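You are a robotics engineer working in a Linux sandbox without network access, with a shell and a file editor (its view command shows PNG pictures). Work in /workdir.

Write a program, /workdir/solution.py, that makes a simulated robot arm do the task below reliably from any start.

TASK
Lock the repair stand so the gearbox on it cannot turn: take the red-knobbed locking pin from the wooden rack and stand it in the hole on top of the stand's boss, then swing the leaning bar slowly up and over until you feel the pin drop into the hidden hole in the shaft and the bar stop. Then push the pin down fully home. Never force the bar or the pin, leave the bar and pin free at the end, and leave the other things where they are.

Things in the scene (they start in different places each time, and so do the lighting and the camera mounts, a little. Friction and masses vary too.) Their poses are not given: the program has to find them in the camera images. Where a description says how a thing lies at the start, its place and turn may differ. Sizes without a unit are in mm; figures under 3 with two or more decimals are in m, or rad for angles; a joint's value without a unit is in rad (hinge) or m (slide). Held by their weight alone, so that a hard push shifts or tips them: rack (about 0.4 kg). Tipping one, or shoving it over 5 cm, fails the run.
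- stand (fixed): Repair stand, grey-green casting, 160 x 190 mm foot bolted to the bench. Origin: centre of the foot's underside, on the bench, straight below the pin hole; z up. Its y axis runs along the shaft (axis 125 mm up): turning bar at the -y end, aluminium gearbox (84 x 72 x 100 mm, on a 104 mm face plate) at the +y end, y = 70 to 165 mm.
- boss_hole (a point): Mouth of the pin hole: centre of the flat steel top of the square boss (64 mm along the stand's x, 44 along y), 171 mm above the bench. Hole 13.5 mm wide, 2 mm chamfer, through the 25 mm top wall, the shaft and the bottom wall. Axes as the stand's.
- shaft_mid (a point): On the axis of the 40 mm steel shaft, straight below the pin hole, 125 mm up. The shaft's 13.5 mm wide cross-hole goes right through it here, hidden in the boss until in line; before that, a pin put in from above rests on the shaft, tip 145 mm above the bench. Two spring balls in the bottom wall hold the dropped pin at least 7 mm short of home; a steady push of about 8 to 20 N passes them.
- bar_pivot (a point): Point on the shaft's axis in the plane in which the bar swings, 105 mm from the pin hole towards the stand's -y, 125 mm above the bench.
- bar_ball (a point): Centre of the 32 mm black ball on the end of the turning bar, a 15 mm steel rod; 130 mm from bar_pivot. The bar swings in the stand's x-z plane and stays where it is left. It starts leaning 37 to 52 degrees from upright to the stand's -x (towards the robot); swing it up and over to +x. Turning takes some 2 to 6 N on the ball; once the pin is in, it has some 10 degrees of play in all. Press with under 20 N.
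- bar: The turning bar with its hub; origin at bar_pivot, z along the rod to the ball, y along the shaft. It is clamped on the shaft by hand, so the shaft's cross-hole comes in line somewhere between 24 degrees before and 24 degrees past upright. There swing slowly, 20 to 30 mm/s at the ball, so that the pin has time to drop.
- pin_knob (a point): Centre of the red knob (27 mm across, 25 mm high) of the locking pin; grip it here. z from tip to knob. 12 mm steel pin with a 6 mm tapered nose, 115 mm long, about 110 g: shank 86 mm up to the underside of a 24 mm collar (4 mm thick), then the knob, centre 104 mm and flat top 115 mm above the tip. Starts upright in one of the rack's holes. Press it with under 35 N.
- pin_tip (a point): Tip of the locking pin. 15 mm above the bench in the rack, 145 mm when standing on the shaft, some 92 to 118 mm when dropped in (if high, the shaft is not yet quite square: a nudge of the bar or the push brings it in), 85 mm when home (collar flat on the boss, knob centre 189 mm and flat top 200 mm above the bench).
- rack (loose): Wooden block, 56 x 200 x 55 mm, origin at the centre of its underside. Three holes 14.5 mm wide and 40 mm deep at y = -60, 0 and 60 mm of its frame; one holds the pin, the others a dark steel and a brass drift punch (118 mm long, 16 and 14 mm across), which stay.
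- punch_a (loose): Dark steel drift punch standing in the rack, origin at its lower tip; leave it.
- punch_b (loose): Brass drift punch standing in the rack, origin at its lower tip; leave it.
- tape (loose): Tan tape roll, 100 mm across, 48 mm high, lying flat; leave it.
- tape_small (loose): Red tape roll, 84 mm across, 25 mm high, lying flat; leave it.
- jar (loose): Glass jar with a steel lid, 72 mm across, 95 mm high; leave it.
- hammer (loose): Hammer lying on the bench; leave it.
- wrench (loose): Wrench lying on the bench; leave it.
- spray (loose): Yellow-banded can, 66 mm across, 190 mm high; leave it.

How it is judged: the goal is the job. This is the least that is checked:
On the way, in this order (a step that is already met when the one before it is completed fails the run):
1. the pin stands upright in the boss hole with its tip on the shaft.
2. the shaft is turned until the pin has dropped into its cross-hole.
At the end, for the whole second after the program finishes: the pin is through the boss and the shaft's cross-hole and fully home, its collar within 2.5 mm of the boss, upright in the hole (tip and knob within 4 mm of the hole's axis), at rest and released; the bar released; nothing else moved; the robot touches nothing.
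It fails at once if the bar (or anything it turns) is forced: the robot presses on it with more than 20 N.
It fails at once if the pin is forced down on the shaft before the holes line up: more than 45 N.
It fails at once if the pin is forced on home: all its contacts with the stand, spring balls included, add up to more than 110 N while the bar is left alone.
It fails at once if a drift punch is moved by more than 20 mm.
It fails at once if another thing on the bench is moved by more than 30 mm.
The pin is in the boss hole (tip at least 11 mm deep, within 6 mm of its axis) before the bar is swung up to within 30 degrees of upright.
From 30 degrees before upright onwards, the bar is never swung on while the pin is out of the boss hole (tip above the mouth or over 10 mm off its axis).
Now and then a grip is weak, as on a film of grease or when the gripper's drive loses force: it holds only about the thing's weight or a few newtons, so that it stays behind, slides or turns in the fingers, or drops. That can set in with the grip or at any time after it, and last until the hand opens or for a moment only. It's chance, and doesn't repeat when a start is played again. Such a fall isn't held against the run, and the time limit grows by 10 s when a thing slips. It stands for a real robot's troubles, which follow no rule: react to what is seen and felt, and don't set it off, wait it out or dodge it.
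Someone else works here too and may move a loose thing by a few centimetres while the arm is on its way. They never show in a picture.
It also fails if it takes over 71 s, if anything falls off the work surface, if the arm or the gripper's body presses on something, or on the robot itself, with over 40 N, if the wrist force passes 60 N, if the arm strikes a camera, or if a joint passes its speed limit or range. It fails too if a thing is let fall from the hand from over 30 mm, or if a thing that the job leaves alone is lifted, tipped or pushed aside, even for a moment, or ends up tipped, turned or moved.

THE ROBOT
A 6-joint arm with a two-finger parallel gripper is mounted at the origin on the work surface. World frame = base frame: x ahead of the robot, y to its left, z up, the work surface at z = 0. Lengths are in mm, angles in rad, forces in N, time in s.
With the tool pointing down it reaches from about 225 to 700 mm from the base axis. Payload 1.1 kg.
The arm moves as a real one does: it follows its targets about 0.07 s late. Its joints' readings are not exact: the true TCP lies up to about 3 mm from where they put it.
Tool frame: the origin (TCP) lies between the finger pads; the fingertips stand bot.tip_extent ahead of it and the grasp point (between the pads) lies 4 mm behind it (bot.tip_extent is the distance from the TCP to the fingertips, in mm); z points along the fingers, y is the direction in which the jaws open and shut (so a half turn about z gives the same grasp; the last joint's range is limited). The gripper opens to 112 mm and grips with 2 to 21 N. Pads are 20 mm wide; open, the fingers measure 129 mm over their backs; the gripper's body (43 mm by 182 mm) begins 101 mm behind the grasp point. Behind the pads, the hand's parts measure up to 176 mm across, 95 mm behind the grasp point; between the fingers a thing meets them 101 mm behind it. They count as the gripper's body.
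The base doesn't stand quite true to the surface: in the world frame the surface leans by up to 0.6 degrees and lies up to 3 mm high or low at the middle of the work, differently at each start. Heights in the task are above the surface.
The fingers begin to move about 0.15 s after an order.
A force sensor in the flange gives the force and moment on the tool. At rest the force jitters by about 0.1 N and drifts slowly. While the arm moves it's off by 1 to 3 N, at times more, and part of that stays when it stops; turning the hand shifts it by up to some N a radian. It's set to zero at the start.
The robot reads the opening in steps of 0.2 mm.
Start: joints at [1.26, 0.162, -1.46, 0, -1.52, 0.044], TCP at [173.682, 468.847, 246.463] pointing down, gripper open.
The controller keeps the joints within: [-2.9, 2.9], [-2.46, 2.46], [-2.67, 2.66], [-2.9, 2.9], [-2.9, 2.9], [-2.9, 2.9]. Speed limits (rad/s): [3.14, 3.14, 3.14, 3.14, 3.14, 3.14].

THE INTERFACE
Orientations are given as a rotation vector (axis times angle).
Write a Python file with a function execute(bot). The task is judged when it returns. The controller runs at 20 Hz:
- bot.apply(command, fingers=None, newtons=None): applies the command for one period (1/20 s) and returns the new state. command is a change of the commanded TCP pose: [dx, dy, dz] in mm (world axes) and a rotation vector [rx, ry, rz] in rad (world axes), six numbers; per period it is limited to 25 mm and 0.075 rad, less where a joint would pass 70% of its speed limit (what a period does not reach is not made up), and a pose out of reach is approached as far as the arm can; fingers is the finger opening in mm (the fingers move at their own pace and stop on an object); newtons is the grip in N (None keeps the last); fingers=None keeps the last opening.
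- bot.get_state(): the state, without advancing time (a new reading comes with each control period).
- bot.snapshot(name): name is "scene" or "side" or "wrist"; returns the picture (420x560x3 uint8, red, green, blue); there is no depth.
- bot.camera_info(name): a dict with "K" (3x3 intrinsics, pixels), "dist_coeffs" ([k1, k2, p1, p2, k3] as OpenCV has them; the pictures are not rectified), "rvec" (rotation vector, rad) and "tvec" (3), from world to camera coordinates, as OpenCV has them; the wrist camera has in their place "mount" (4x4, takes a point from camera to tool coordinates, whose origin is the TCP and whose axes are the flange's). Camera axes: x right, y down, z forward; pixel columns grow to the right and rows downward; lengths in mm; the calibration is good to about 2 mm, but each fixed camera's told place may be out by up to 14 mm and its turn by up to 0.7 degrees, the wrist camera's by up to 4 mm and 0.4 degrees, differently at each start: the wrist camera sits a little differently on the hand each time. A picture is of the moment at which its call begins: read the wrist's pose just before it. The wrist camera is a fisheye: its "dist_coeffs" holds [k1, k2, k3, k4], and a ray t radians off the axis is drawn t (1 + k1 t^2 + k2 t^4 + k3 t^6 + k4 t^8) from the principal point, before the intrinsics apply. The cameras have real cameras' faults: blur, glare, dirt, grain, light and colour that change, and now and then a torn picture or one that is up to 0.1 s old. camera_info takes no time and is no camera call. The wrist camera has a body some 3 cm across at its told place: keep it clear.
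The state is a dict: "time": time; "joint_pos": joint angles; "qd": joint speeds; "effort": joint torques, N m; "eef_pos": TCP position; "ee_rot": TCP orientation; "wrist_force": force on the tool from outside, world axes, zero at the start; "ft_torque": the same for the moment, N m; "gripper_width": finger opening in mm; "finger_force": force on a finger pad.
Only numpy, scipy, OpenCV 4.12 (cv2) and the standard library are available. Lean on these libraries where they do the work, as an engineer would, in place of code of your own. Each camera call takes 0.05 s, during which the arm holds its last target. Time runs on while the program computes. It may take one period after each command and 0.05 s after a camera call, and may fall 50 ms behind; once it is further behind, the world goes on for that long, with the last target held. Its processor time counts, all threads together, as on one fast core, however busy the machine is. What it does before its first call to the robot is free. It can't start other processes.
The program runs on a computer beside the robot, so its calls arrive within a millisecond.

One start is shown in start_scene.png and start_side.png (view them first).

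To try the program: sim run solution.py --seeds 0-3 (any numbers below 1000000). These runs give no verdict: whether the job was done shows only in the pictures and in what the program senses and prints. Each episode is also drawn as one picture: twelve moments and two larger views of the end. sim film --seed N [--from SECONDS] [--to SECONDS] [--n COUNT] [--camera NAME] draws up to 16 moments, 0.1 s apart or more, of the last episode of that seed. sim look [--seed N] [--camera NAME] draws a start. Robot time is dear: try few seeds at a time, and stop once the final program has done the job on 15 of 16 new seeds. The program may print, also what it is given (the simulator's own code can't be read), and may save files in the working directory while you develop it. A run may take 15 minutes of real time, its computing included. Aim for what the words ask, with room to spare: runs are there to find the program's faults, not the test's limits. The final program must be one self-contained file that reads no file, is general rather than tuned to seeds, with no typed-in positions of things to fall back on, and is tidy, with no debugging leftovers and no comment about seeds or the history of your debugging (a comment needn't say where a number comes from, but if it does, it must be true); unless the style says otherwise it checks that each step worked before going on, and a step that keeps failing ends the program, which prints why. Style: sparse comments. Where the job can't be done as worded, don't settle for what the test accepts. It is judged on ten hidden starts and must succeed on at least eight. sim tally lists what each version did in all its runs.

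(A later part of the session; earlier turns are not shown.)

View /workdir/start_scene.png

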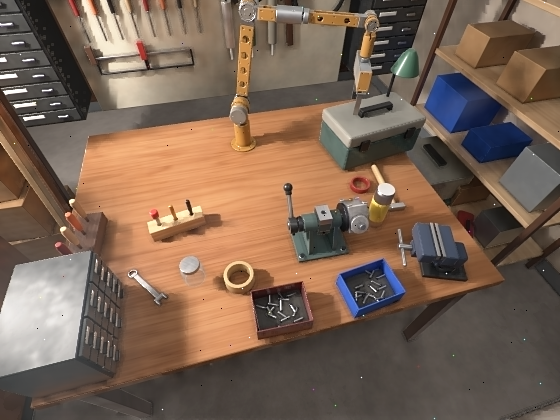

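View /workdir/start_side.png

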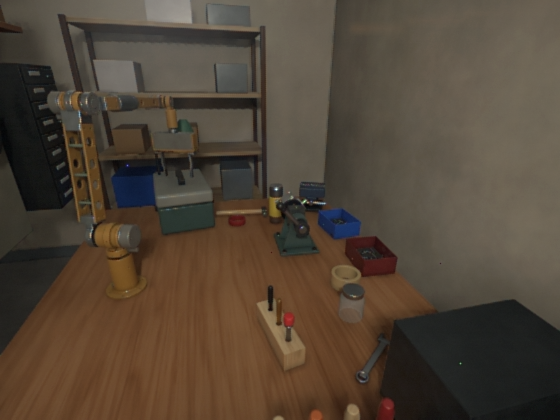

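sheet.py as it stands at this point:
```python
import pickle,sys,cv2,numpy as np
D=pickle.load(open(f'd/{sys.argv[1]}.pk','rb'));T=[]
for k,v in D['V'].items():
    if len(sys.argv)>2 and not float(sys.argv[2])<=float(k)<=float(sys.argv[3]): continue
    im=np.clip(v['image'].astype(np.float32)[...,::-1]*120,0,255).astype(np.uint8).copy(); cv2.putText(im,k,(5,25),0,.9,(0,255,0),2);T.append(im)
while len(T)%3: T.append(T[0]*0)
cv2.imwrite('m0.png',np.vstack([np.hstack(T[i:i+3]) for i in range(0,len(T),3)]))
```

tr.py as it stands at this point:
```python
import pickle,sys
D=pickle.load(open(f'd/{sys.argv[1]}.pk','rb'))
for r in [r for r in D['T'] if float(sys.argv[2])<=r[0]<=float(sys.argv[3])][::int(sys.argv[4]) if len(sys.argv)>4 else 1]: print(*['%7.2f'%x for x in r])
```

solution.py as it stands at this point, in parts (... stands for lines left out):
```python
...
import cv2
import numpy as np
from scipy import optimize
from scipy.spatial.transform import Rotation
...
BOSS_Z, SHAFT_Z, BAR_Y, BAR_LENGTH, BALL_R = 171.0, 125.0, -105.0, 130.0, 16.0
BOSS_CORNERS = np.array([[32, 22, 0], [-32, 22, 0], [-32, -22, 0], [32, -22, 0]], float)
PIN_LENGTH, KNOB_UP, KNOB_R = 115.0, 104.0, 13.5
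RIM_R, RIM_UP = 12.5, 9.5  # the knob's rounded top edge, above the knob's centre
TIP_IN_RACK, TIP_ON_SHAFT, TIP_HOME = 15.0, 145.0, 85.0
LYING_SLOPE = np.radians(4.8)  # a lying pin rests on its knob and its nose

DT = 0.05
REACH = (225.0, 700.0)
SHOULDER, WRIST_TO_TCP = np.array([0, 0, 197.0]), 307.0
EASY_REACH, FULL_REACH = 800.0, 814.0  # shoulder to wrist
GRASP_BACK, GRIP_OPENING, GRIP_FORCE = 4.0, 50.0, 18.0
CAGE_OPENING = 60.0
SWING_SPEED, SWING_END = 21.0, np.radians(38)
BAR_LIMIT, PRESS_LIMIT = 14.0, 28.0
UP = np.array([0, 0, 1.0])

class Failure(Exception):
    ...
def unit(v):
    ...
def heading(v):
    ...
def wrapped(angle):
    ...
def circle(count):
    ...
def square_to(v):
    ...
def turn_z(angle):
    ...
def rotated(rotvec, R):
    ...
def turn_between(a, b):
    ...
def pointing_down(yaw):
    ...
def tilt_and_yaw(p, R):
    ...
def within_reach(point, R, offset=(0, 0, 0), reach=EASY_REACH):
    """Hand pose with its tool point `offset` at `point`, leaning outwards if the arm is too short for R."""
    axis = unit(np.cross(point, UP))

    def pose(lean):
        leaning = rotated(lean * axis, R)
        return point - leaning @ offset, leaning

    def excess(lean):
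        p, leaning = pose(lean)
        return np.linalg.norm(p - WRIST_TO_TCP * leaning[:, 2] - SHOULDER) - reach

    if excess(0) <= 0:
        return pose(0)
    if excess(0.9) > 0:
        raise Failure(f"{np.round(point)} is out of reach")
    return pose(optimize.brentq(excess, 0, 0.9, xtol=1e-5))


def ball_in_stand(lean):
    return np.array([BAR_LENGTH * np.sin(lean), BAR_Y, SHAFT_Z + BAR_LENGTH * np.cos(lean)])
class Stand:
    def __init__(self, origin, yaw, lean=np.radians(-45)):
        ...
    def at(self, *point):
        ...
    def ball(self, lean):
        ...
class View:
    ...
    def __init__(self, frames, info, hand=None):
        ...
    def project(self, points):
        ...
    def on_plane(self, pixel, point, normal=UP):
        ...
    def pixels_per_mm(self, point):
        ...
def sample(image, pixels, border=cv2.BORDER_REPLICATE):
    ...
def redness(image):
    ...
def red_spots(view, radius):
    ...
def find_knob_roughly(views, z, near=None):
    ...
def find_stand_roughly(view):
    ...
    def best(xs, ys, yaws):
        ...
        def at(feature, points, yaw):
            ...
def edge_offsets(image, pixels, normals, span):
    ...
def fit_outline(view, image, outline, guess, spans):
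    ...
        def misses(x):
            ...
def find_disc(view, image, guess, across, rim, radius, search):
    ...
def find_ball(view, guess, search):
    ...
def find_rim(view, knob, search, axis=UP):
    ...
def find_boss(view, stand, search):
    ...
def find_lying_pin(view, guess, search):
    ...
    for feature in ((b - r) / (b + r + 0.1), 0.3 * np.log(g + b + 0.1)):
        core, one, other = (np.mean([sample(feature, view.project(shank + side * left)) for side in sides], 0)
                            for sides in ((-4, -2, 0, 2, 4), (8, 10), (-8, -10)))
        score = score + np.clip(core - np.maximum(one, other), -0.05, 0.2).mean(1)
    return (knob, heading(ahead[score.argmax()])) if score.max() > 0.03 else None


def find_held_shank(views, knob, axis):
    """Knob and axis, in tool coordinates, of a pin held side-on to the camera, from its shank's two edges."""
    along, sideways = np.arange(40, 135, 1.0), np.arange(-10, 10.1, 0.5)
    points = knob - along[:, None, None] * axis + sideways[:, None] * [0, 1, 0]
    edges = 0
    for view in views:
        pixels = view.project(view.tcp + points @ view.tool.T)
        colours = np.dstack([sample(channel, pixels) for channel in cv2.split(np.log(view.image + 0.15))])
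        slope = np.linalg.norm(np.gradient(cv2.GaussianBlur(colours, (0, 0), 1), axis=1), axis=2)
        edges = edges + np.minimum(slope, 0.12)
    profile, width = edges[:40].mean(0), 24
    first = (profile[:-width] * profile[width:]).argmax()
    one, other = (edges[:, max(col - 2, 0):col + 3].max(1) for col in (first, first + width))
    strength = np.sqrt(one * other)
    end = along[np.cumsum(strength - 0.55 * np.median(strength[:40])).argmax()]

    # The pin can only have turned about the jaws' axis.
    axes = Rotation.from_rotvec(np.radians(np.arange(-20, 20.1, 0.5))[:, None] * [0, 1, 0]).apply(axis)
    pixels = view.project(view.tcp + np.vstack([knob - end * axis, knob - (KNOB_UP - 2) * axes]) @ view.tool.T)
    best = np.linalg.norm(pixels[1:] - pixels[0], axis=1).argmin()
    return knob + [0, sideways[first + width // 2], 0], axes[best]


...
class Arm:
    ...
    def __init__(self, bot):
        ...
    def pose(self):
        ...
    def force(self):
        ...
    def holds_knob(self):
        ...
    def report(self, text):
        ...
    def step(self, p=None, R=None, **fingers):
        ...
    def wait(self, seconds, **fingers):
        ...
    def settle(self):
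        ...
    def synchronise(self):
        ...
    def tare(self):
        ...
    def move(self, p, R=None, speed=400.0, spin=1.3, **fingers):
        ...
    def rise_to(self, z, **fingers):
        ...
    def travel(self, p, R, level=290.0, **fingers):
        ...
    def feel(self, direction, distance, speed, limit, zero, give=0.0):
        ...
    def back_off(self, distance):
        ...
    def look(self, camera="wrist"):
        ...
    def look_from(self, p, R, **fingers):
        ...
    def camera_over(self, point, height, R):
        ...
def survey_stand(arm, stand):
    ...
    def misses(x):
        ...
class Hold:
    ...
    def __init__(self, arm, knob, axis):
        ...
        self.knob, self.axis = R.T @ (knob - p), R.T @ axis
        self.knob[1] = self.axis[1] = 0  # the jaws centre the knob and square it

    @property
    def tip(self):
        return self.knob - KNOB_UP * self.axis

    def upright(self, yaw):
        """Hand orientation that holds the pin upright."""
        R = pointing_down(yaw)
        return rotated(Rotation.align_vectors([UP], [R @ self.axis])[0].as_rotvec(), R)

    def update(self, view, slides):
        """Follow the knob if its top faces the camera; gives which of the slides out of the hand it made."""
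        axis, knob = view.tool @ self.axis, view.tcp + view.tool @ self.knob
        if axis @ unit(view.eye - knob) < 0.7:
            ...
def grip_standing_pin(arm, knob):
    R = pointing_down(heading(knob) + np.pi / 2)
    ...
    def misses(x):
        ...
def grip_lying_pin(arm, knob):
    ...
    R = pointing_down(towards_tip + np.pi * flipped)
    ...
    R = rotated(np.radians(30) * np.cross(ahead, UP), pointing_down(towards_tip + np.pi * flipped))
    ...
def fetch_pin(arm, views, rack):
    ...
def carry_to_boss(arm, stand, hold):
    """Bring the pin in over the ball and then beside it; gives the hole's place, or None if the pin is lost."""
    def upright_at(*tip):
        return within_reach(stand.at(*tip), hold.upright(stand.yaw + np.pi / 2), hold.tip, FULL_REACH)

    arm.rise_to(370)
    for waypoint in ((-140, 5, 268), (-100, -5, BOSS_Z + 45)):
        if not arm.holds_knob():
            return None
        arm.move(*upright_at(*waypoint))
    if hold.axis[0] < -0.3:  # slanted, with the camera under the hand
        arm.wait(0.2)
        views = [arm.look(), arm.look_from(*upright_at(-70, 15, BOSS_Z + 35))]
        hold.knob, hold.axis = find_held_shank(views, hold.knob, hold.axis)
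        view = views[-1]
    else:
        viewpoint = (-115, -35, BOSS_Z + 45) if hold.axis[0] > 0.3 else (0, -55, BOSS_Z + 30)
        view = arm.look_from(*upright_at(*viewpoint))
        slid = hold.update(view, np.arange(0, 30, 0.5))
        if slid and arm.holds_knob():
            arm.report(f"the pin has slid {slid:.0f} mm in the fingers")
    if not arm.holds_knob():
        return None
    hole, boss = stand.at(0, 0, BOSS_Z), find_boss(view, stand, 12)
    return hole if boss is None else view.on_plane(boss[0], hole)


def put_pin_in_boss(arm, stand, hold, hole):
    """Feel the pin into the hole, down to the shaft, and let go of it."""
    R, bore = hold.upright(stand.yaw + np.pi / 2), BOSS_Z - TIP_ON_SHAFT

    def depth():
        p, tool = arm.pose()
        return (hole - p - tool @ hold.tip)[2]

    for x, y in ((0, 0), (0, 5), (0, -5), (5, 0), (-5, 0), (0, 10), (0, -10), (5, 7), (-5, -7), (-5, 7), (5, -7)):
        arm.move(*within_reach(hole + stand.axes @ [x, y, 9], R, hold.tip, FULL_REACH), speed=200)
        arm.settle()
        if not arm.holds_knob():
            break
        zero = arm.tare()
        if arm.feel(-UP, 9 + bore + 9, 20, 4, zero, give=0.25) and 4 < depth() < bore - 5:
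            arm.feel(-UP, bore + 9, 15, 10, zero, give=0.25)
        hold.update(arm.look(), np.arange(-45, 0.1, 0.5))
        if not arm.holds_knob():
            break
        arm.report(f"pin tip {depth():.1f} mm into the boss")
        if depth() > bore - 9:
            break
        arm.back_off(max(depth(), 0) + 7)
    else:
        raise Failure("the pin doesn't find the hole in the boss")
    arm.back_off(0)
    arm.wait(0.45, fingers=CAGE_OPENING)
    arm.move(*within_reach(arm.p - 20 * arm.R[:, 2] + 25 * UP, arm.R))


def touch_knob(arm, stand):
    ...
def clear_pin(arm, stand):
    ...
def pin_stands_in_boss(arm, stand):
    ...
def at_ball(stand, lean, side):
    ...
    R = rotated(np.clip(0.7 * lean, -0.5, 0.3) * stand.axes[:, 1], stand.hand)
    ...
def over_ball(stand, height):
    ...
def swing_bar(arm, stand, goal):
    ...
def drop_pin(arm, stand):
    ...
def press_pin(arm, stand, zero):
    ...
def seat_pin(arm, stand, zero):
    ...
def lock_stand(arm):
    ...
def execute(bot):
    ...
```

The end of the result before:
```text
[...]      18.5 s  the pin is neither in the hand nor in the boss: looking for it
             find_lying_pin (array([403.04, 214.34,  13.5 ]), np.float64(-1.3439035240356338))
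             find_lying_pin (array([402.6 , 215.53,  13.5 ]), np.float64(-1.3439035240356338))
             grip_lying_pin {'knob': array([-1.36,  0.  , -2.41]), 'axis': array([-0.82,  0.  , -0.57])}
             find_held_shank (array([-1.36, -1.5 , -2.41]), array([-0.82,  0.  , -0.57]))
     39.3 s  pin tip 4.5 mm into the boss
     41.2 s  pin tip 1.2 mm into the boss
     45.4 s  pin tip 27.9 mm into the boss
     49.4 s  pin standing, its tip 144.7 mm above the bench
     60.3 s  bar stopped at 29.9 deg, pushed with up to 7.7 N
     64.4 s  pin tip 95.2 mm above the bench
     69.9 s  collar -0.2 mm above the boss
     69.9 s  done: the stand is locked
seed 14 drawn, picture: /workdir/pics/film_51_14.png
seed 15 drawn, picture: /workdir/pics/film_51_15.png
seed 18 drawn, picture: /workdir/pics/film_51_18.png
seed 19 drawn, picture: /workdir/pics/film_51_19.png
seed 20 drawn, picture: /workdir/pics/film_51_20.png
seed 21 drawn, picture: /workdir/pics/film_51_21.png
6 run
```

```bash
cd /workdir; python3 sheet.py 18 33 43; cp m0.png m1.png;  python3 sheet.py 19 32 42; python3 -c "
import cv2,numpy as np
cv2.imwrite('m0.png',np.vstack([cv2.imread('m1.png'),cv2.imread('m0.png')]))"; python3 tr.py 20 25 31 4
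```

View /workdir/m0.png

```text
  25.04  118.64 -115.51  272.07    0.26   -0.21    3.28    3.65   -2.47    0.72   79.95    0.00   -1.81   -0.33
  25.24  123.17 -118.06  244.54   -2.67    1.77    8.65    2.60   -2.05    1.31   59.05    0.02   -1.75   -0.36
  25.44  129.92 -121.86  203.45   -3.23    2.22   11.88    3.98   -3.29    1.52   50.06    0.06   -1.63   -0.42
  25.64  137.63 -126.21  156.55   -3.49    2.72   12.67    2.70   -2.76    0.90   50.06    0.13   -1.49   -0.52
  25.84  145.02 -130.37  111.58   -3.27    3.02   11.06    4.06   -2.19    0.10   50.06    0.23   -1.38   -0.68
  26.04  150.82 -133.64   76.30   -3.73    1.15    9.27    4.03   -1.79    0.61   50.06    0.34   -1.30   -0.88
  26.24  153.75 -135.29   58.46   -3.21  -13.35   21.79    2.50   -1.99    2.14   50.06    0.43   -1.26   -1.06
  26.44  153.88 -135.37   57.63   -1.69  -16.29   21.75    3.02   -1.84    1.53   50.06    0.46   -1.25   -1.10
  26.69  153.88 -135.37   57.63    0.47  -16.25   21.97    3.42   -2.30    1.91   50.06    0.46   -1.25   -1.11
  26.89  153.88 -135.37   55.13    0.67  -16.91   24.32    2.73   -1.56    2.09   50.06    0.46   -1.25   -1.11
  27.09  153.88 -135.37   45.13    1.16  -20.33   29.83    3.67   -2.00    1.91   50.06    0.47   -1.22   -1.14
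  27.29  153.88 -135.37   35.13    0.40  -25.37   34.58    2.85   -2.72    1.44   50.06    0.48   -1.20   -1.16
  27.49  153.88 -135.37   25.63    0.30  -29.98   38.78    3.00   -1.95    1.90   50.06    0.49   -1.17   -1.19
  27.69  153.88 -135.37   21.63    0.69  -32.22   39.96    3.30   -1.68    1.85   50.06    0.49   -1.15   -1.21
  27.89  153.88 -135.37   17.63    0.93  -33.88   41.71    3.44   -1.43    1.51   50.06    0.50   -1.14   -1.22
  28.09  153.88 -135.37   13.63    1.02  -35.53   43.23    3.73   -1.90    2.01   50.06    0.50   -1.13   -1.23
  28.29  153.88 -135.37    9.63    1.08  -37.21   44.68    3.53   -1.63    1.79   50.06    0.50   -1.12   -1.24
  28.49  153.88 -135.37    5.63    1.13  -38.88   46.06    3.34   -1.61    1.47   50.06    0.51   -1.11   -1.25
  28.69  153.88 -135.37    1.63    1.20  -40.53   47.39    3.13   -1.73    1.96   50.06    0.51   -1.09   -1.27
  28.89  153.91 -136.23    5.42    1.41  -40.47   44.55    3.63   -1.71    1.60   50.06    0.51   -1.09   -1.27
  29.09  153.98 -138.62   15.86    1.28  -39.89   42.56    3.01   -1.27    1.13   50.06    0.51   -1.12   -1.26
  29.29  154.09 -142.20   31.55    1.23  -39.76   41.42    3.68   -1.64    1.28   50.06    0.50   -1.15   -1.24
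  29.49  154.22 -146.66   51.09    1.21  -39.61   40.55    3.74   -1.46    1.08   50.06    0.49   -1.19   -1.22
  29.69  154.37 -151.69   73.07    1.22  -39.61   40.33    3.25   -2.75    0.29   50.06    0.48   -1.24   -1.20
  29.89  154.52 -156.95   96.11    1.20  -39.56   40.24    3.19   -1.93    1.03   50.06    0.48   -1.28   -1.18
  30.09  154.68 -162.13  118.79    1.18  -39.52   40.21    2.21   -2.19    0.98   50.06    0.47   -1.32   -1.16
  30.29  154.82 -166.92  139.73    1.17  -39.64   40.71    3.73   -1.26    1.57   50.06    0.47   -1.36   -1.15
  30.49  154.94 -170.98  157.52    1.18  -39.89   41.73    3.34   -1.93    0.91   50.06    0.47   -1.39   -1.13
  30.69  155.03 -174.00  170.76    1.19  -40.22   43.19    3.56   -2.46    1.45   50.06    0.46   -1.42   -1.12
  30.89  155.08 -175.67  178.05    1.21  -40.65   45.06    3.68   -2.35    1.84   50.06    0.46   -1.43   -1.12
```

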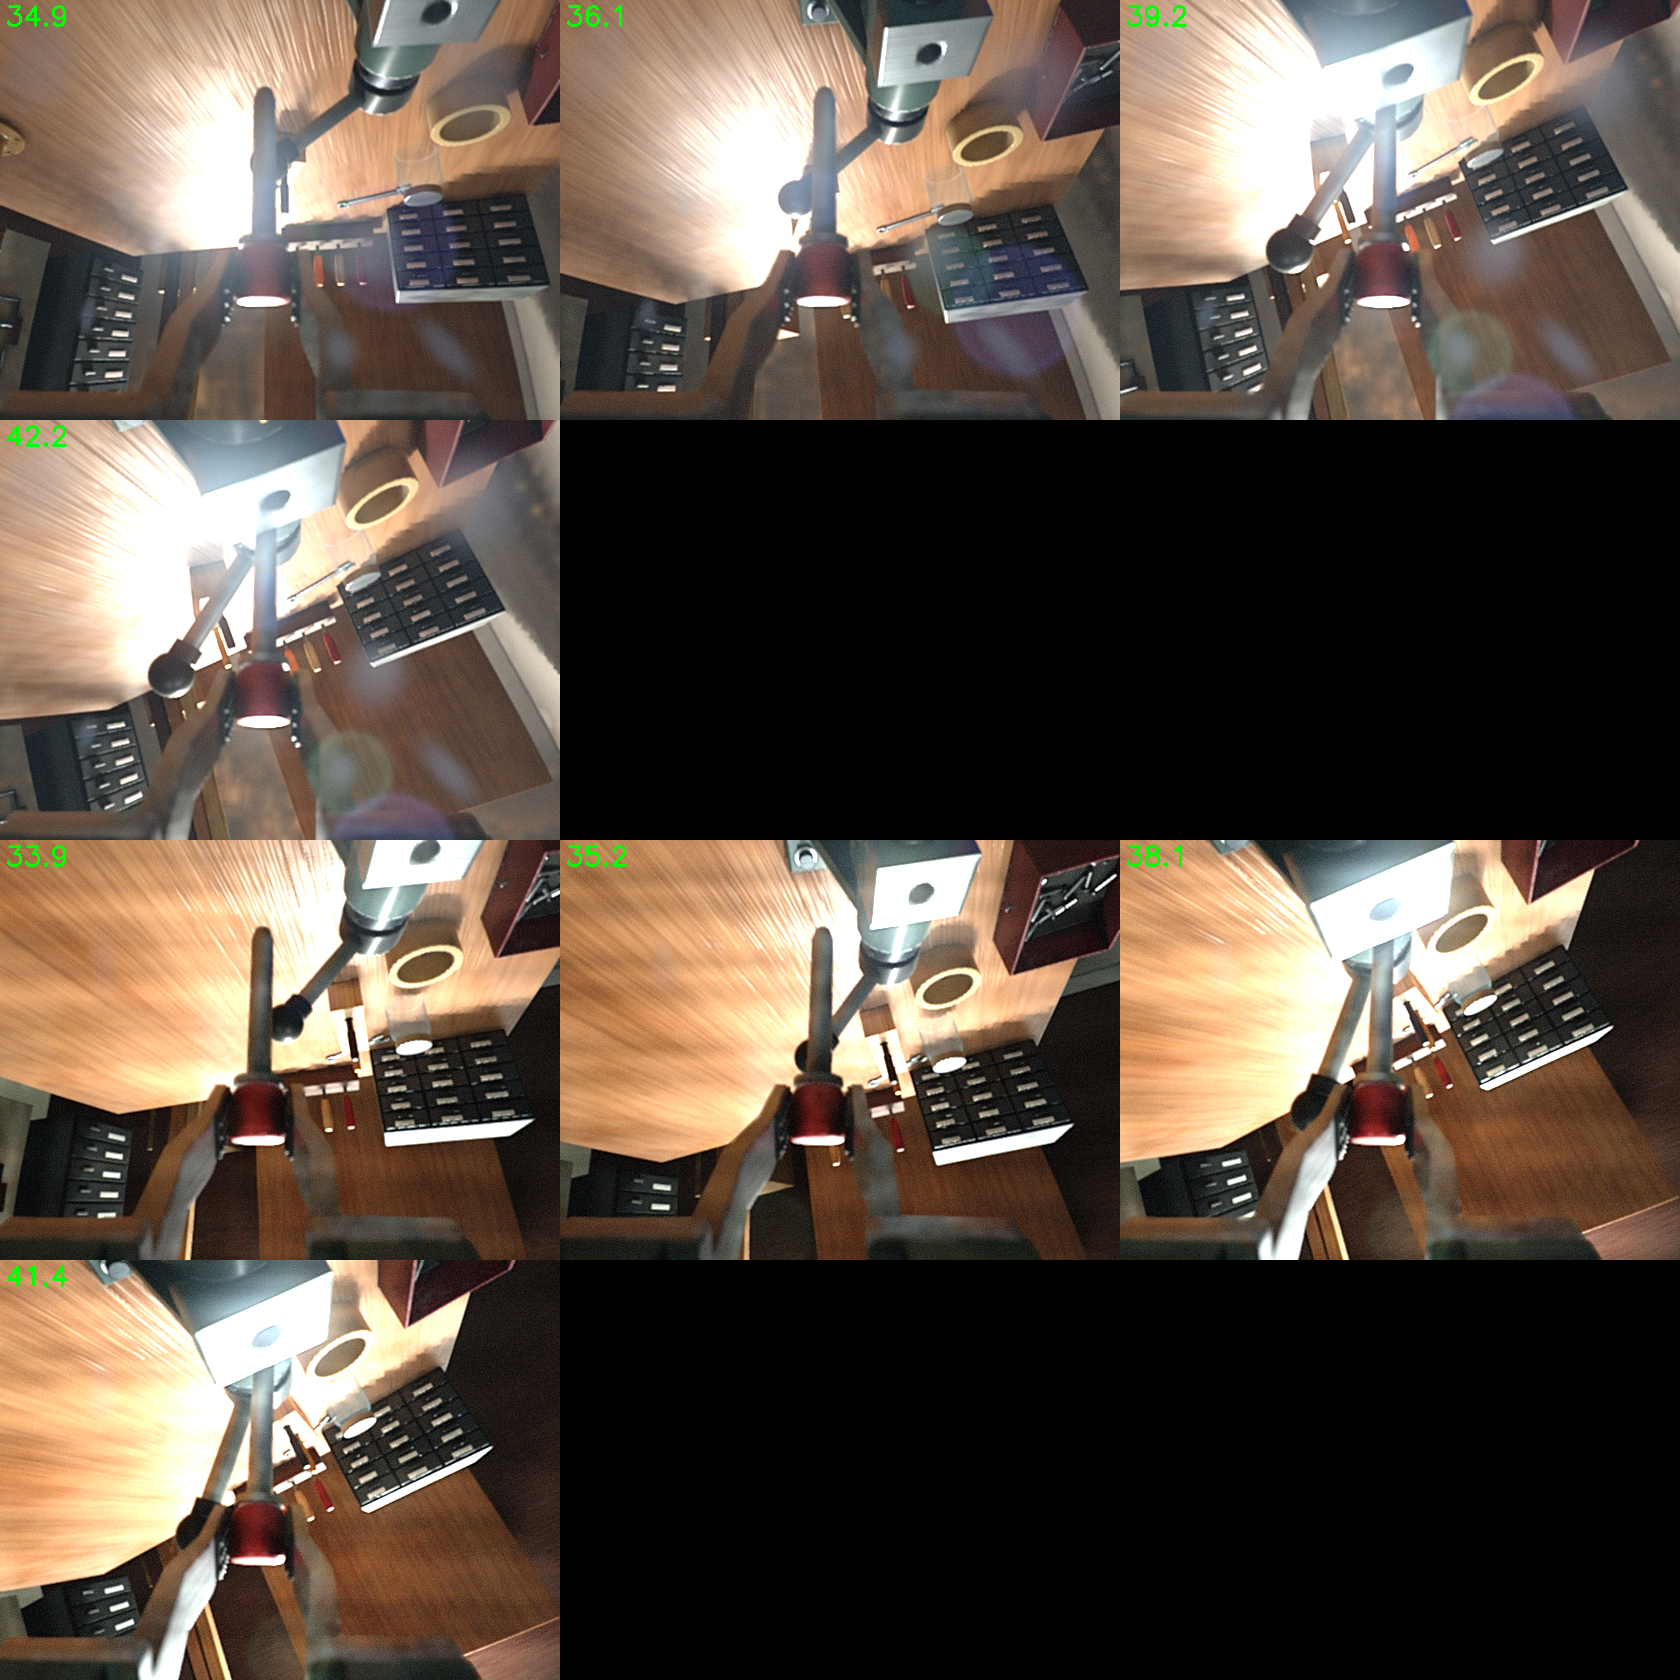

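```bash
cd /workdir; python3 - <<'E'
s=open('solution.py').read()
def rep(a,b):
    global s
    assert s.count(a)==1,(s.count(a),a)
    s=s.replace(a,b)
def between(a,b,new):
    global s
    i=s.index(a);j=s.index(b,i);s=s[:i]+new+s[j:]
between("def find_held_shank","    # The pin can only",'''def find_held_shank(views, knob, axis):
    """Knob and axis, in tool coordinates, of a pin held side-on to the camera, from where its shank ends."""
    along, sideways = np.arange(40, 135, 1.0), np.arange(-15, 15.1, 0.5)
    points = knob - along[:, None, None] * axis + sideways[:, None] * [0, 1, 0]
    contrasts = []
    for view in views:
        pixels = view.project(view.tcp + points @ view.tool.T)
        colours = np.dstack([sample(channel, pixels) for channel in cv2.split(np.log(view.image + 0.15))])
        core, flank = cv2.blur(colours, (19, 3))[:, 20:-20], cv2.blur(colours, (7, 3))
        one, other = (np.linalg.norm(core - side, axis=2) for side in (flank[:, 3:-37], flank[:, 37:-3]))
        contrasts.append(np.minimum(one, other))
    contrast = np.mean(contrasts, axis=0)
    col = contrast[15:50].mean(0).argmax()
    level = np.median(contrast[15:50, col])
    end = along[np.cumsum(np.minimum(contrast[:, col], level) - 0.5 * level).argmax()]
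    view = views[0]

''')
rep("sideways[first + width // 2]","sideways[20 + col]")
rep("np.arange(-20, 20.1, 0.5)","np.arange(-18, 18.1, 0.5)")
rep('''    if excess(0) <= 0:
        return pose(0)
    if excess(0.9) > 0:
''','''    if LEAST_REACH - reach < excess(0) <= 0:
        return pose(0)
    if not excess(0.9) < 0 < excess(0):
''')
rep("EASY_REACH, FULL_REACH = 800.0, 814.0","LEAST_REACH, EASY_REACH, FULL_REACH = 205.0, 800.0, 814.0")
rep('''    def upright(self, yaw):
        """Hand orientation that holds the pin upright."""
        R = pointing_down(yaw)
''','''    def frame(self, stand):
        """Level axes to work in at the stand; a slanted hand comes from the side, where the arm can reach."""
        return stand.axes if abs(self.axis[0]) < 0.3 else turn_z(heading(stand.origin))

    def upright(self, stand):
        """Hand orientation that holds the pin upright at the stand."""
        R = self.frame(stand) @ pointing_down(np.pi / 2)
''')
rep('''    def upright_at(*tip):
        return within_reach(stand.at(*tip), hold.upright(stand.yaw + np.pi / 2), hold.tip, FULL_REACH)
''','''    def upright_at(*tip, axes=stand.axes):
        return within_reach(stand.origin + axes @ tip, hold.upright(stand), hold.tip, FULL_REACH)
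''')
rep("upright_at(-70, 15, BOSS_Z + 35)","upright_at(-70, 20, BOSS_Z + 35, axes=hold.frame(stand))")
rep("hold.upright(stand.yaw + np.pi / 2), BOSS_Z","hold.upright(stand), BOSS_Z")
rep("hole + stand.axes @ [x, y, 9]","hole + hold.frame(stand) @ [x, y, 9]")
open('solution.py','w').write(s)
E
cat > t.py <<'E'
from solution import *
import pickle
def load(j):
    D=pickle.load(open(f'd/{j}.pk','rb'));V={}
    for k,d in D['V'].items():
        v=View.__new__(View);v.__dict__=d;v.image=v.image.astype(np.float32);V[k]=v
    return V
T=[]
ax=unit([-.82,0,-.57])
for j,t,kn in ((14,35.5,[-.4,0,-1.8]),(15,37,[-.8,0,-1.8]),(18,39,[1,0,-1.1]),(19,38,[-.3,0,-1.9]),(21,39,[-1.4,0,-2.4])):
    V=load(j); ks=[k for k in V if float(k)<t][-2:]
    kn=np.array(kn); k2,a=find_held_shank([V[k] for k in ks],kn,ax); v=V[ks[0]]; print(ks,k2,a)
    im=cv2.resize(np.clip(v.image[:320,200:320,::-1]*120,0,255).astype(np.uint8),None,fx=3,fy=3,interpolation=cv2.INTER_CUBIC)
    for K,A,c in ((kn,ax,(0,0,255)),(k2,a,(0,255,0))):
        cv2.circle(im,((v.project(v.tcp+v.tool@(K-104*A))-[200,0])*3+1).astype(int).tolist(),3,c,-1)
    T.append(im)
cv2.imwrite('m0.png',np.hstack(T))
E
python3 t.py
```

View /workdir/m0.png

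```text
['31.6', '32.7'] [-0.4 -0.5 -1.8] [-0.91841868  0.         -0.39560981]
['32.6', '34.0'] [-0.8  0.5 -1.8] [-0.86773065  0.         -0.49703472]
['34.9', '36.1'] [ 1.  -0.5 -1.1] [-0.85442245  0.         -0.51957894]
['33.9', '35.2'] [-0.3  0.5 -1.9] [-0.84052867  0.         -0.54176706]
['36.1', '37.3'] [-1.4 -2.5 -2.4] [-0.84052867  0.         -0.54176706]
```

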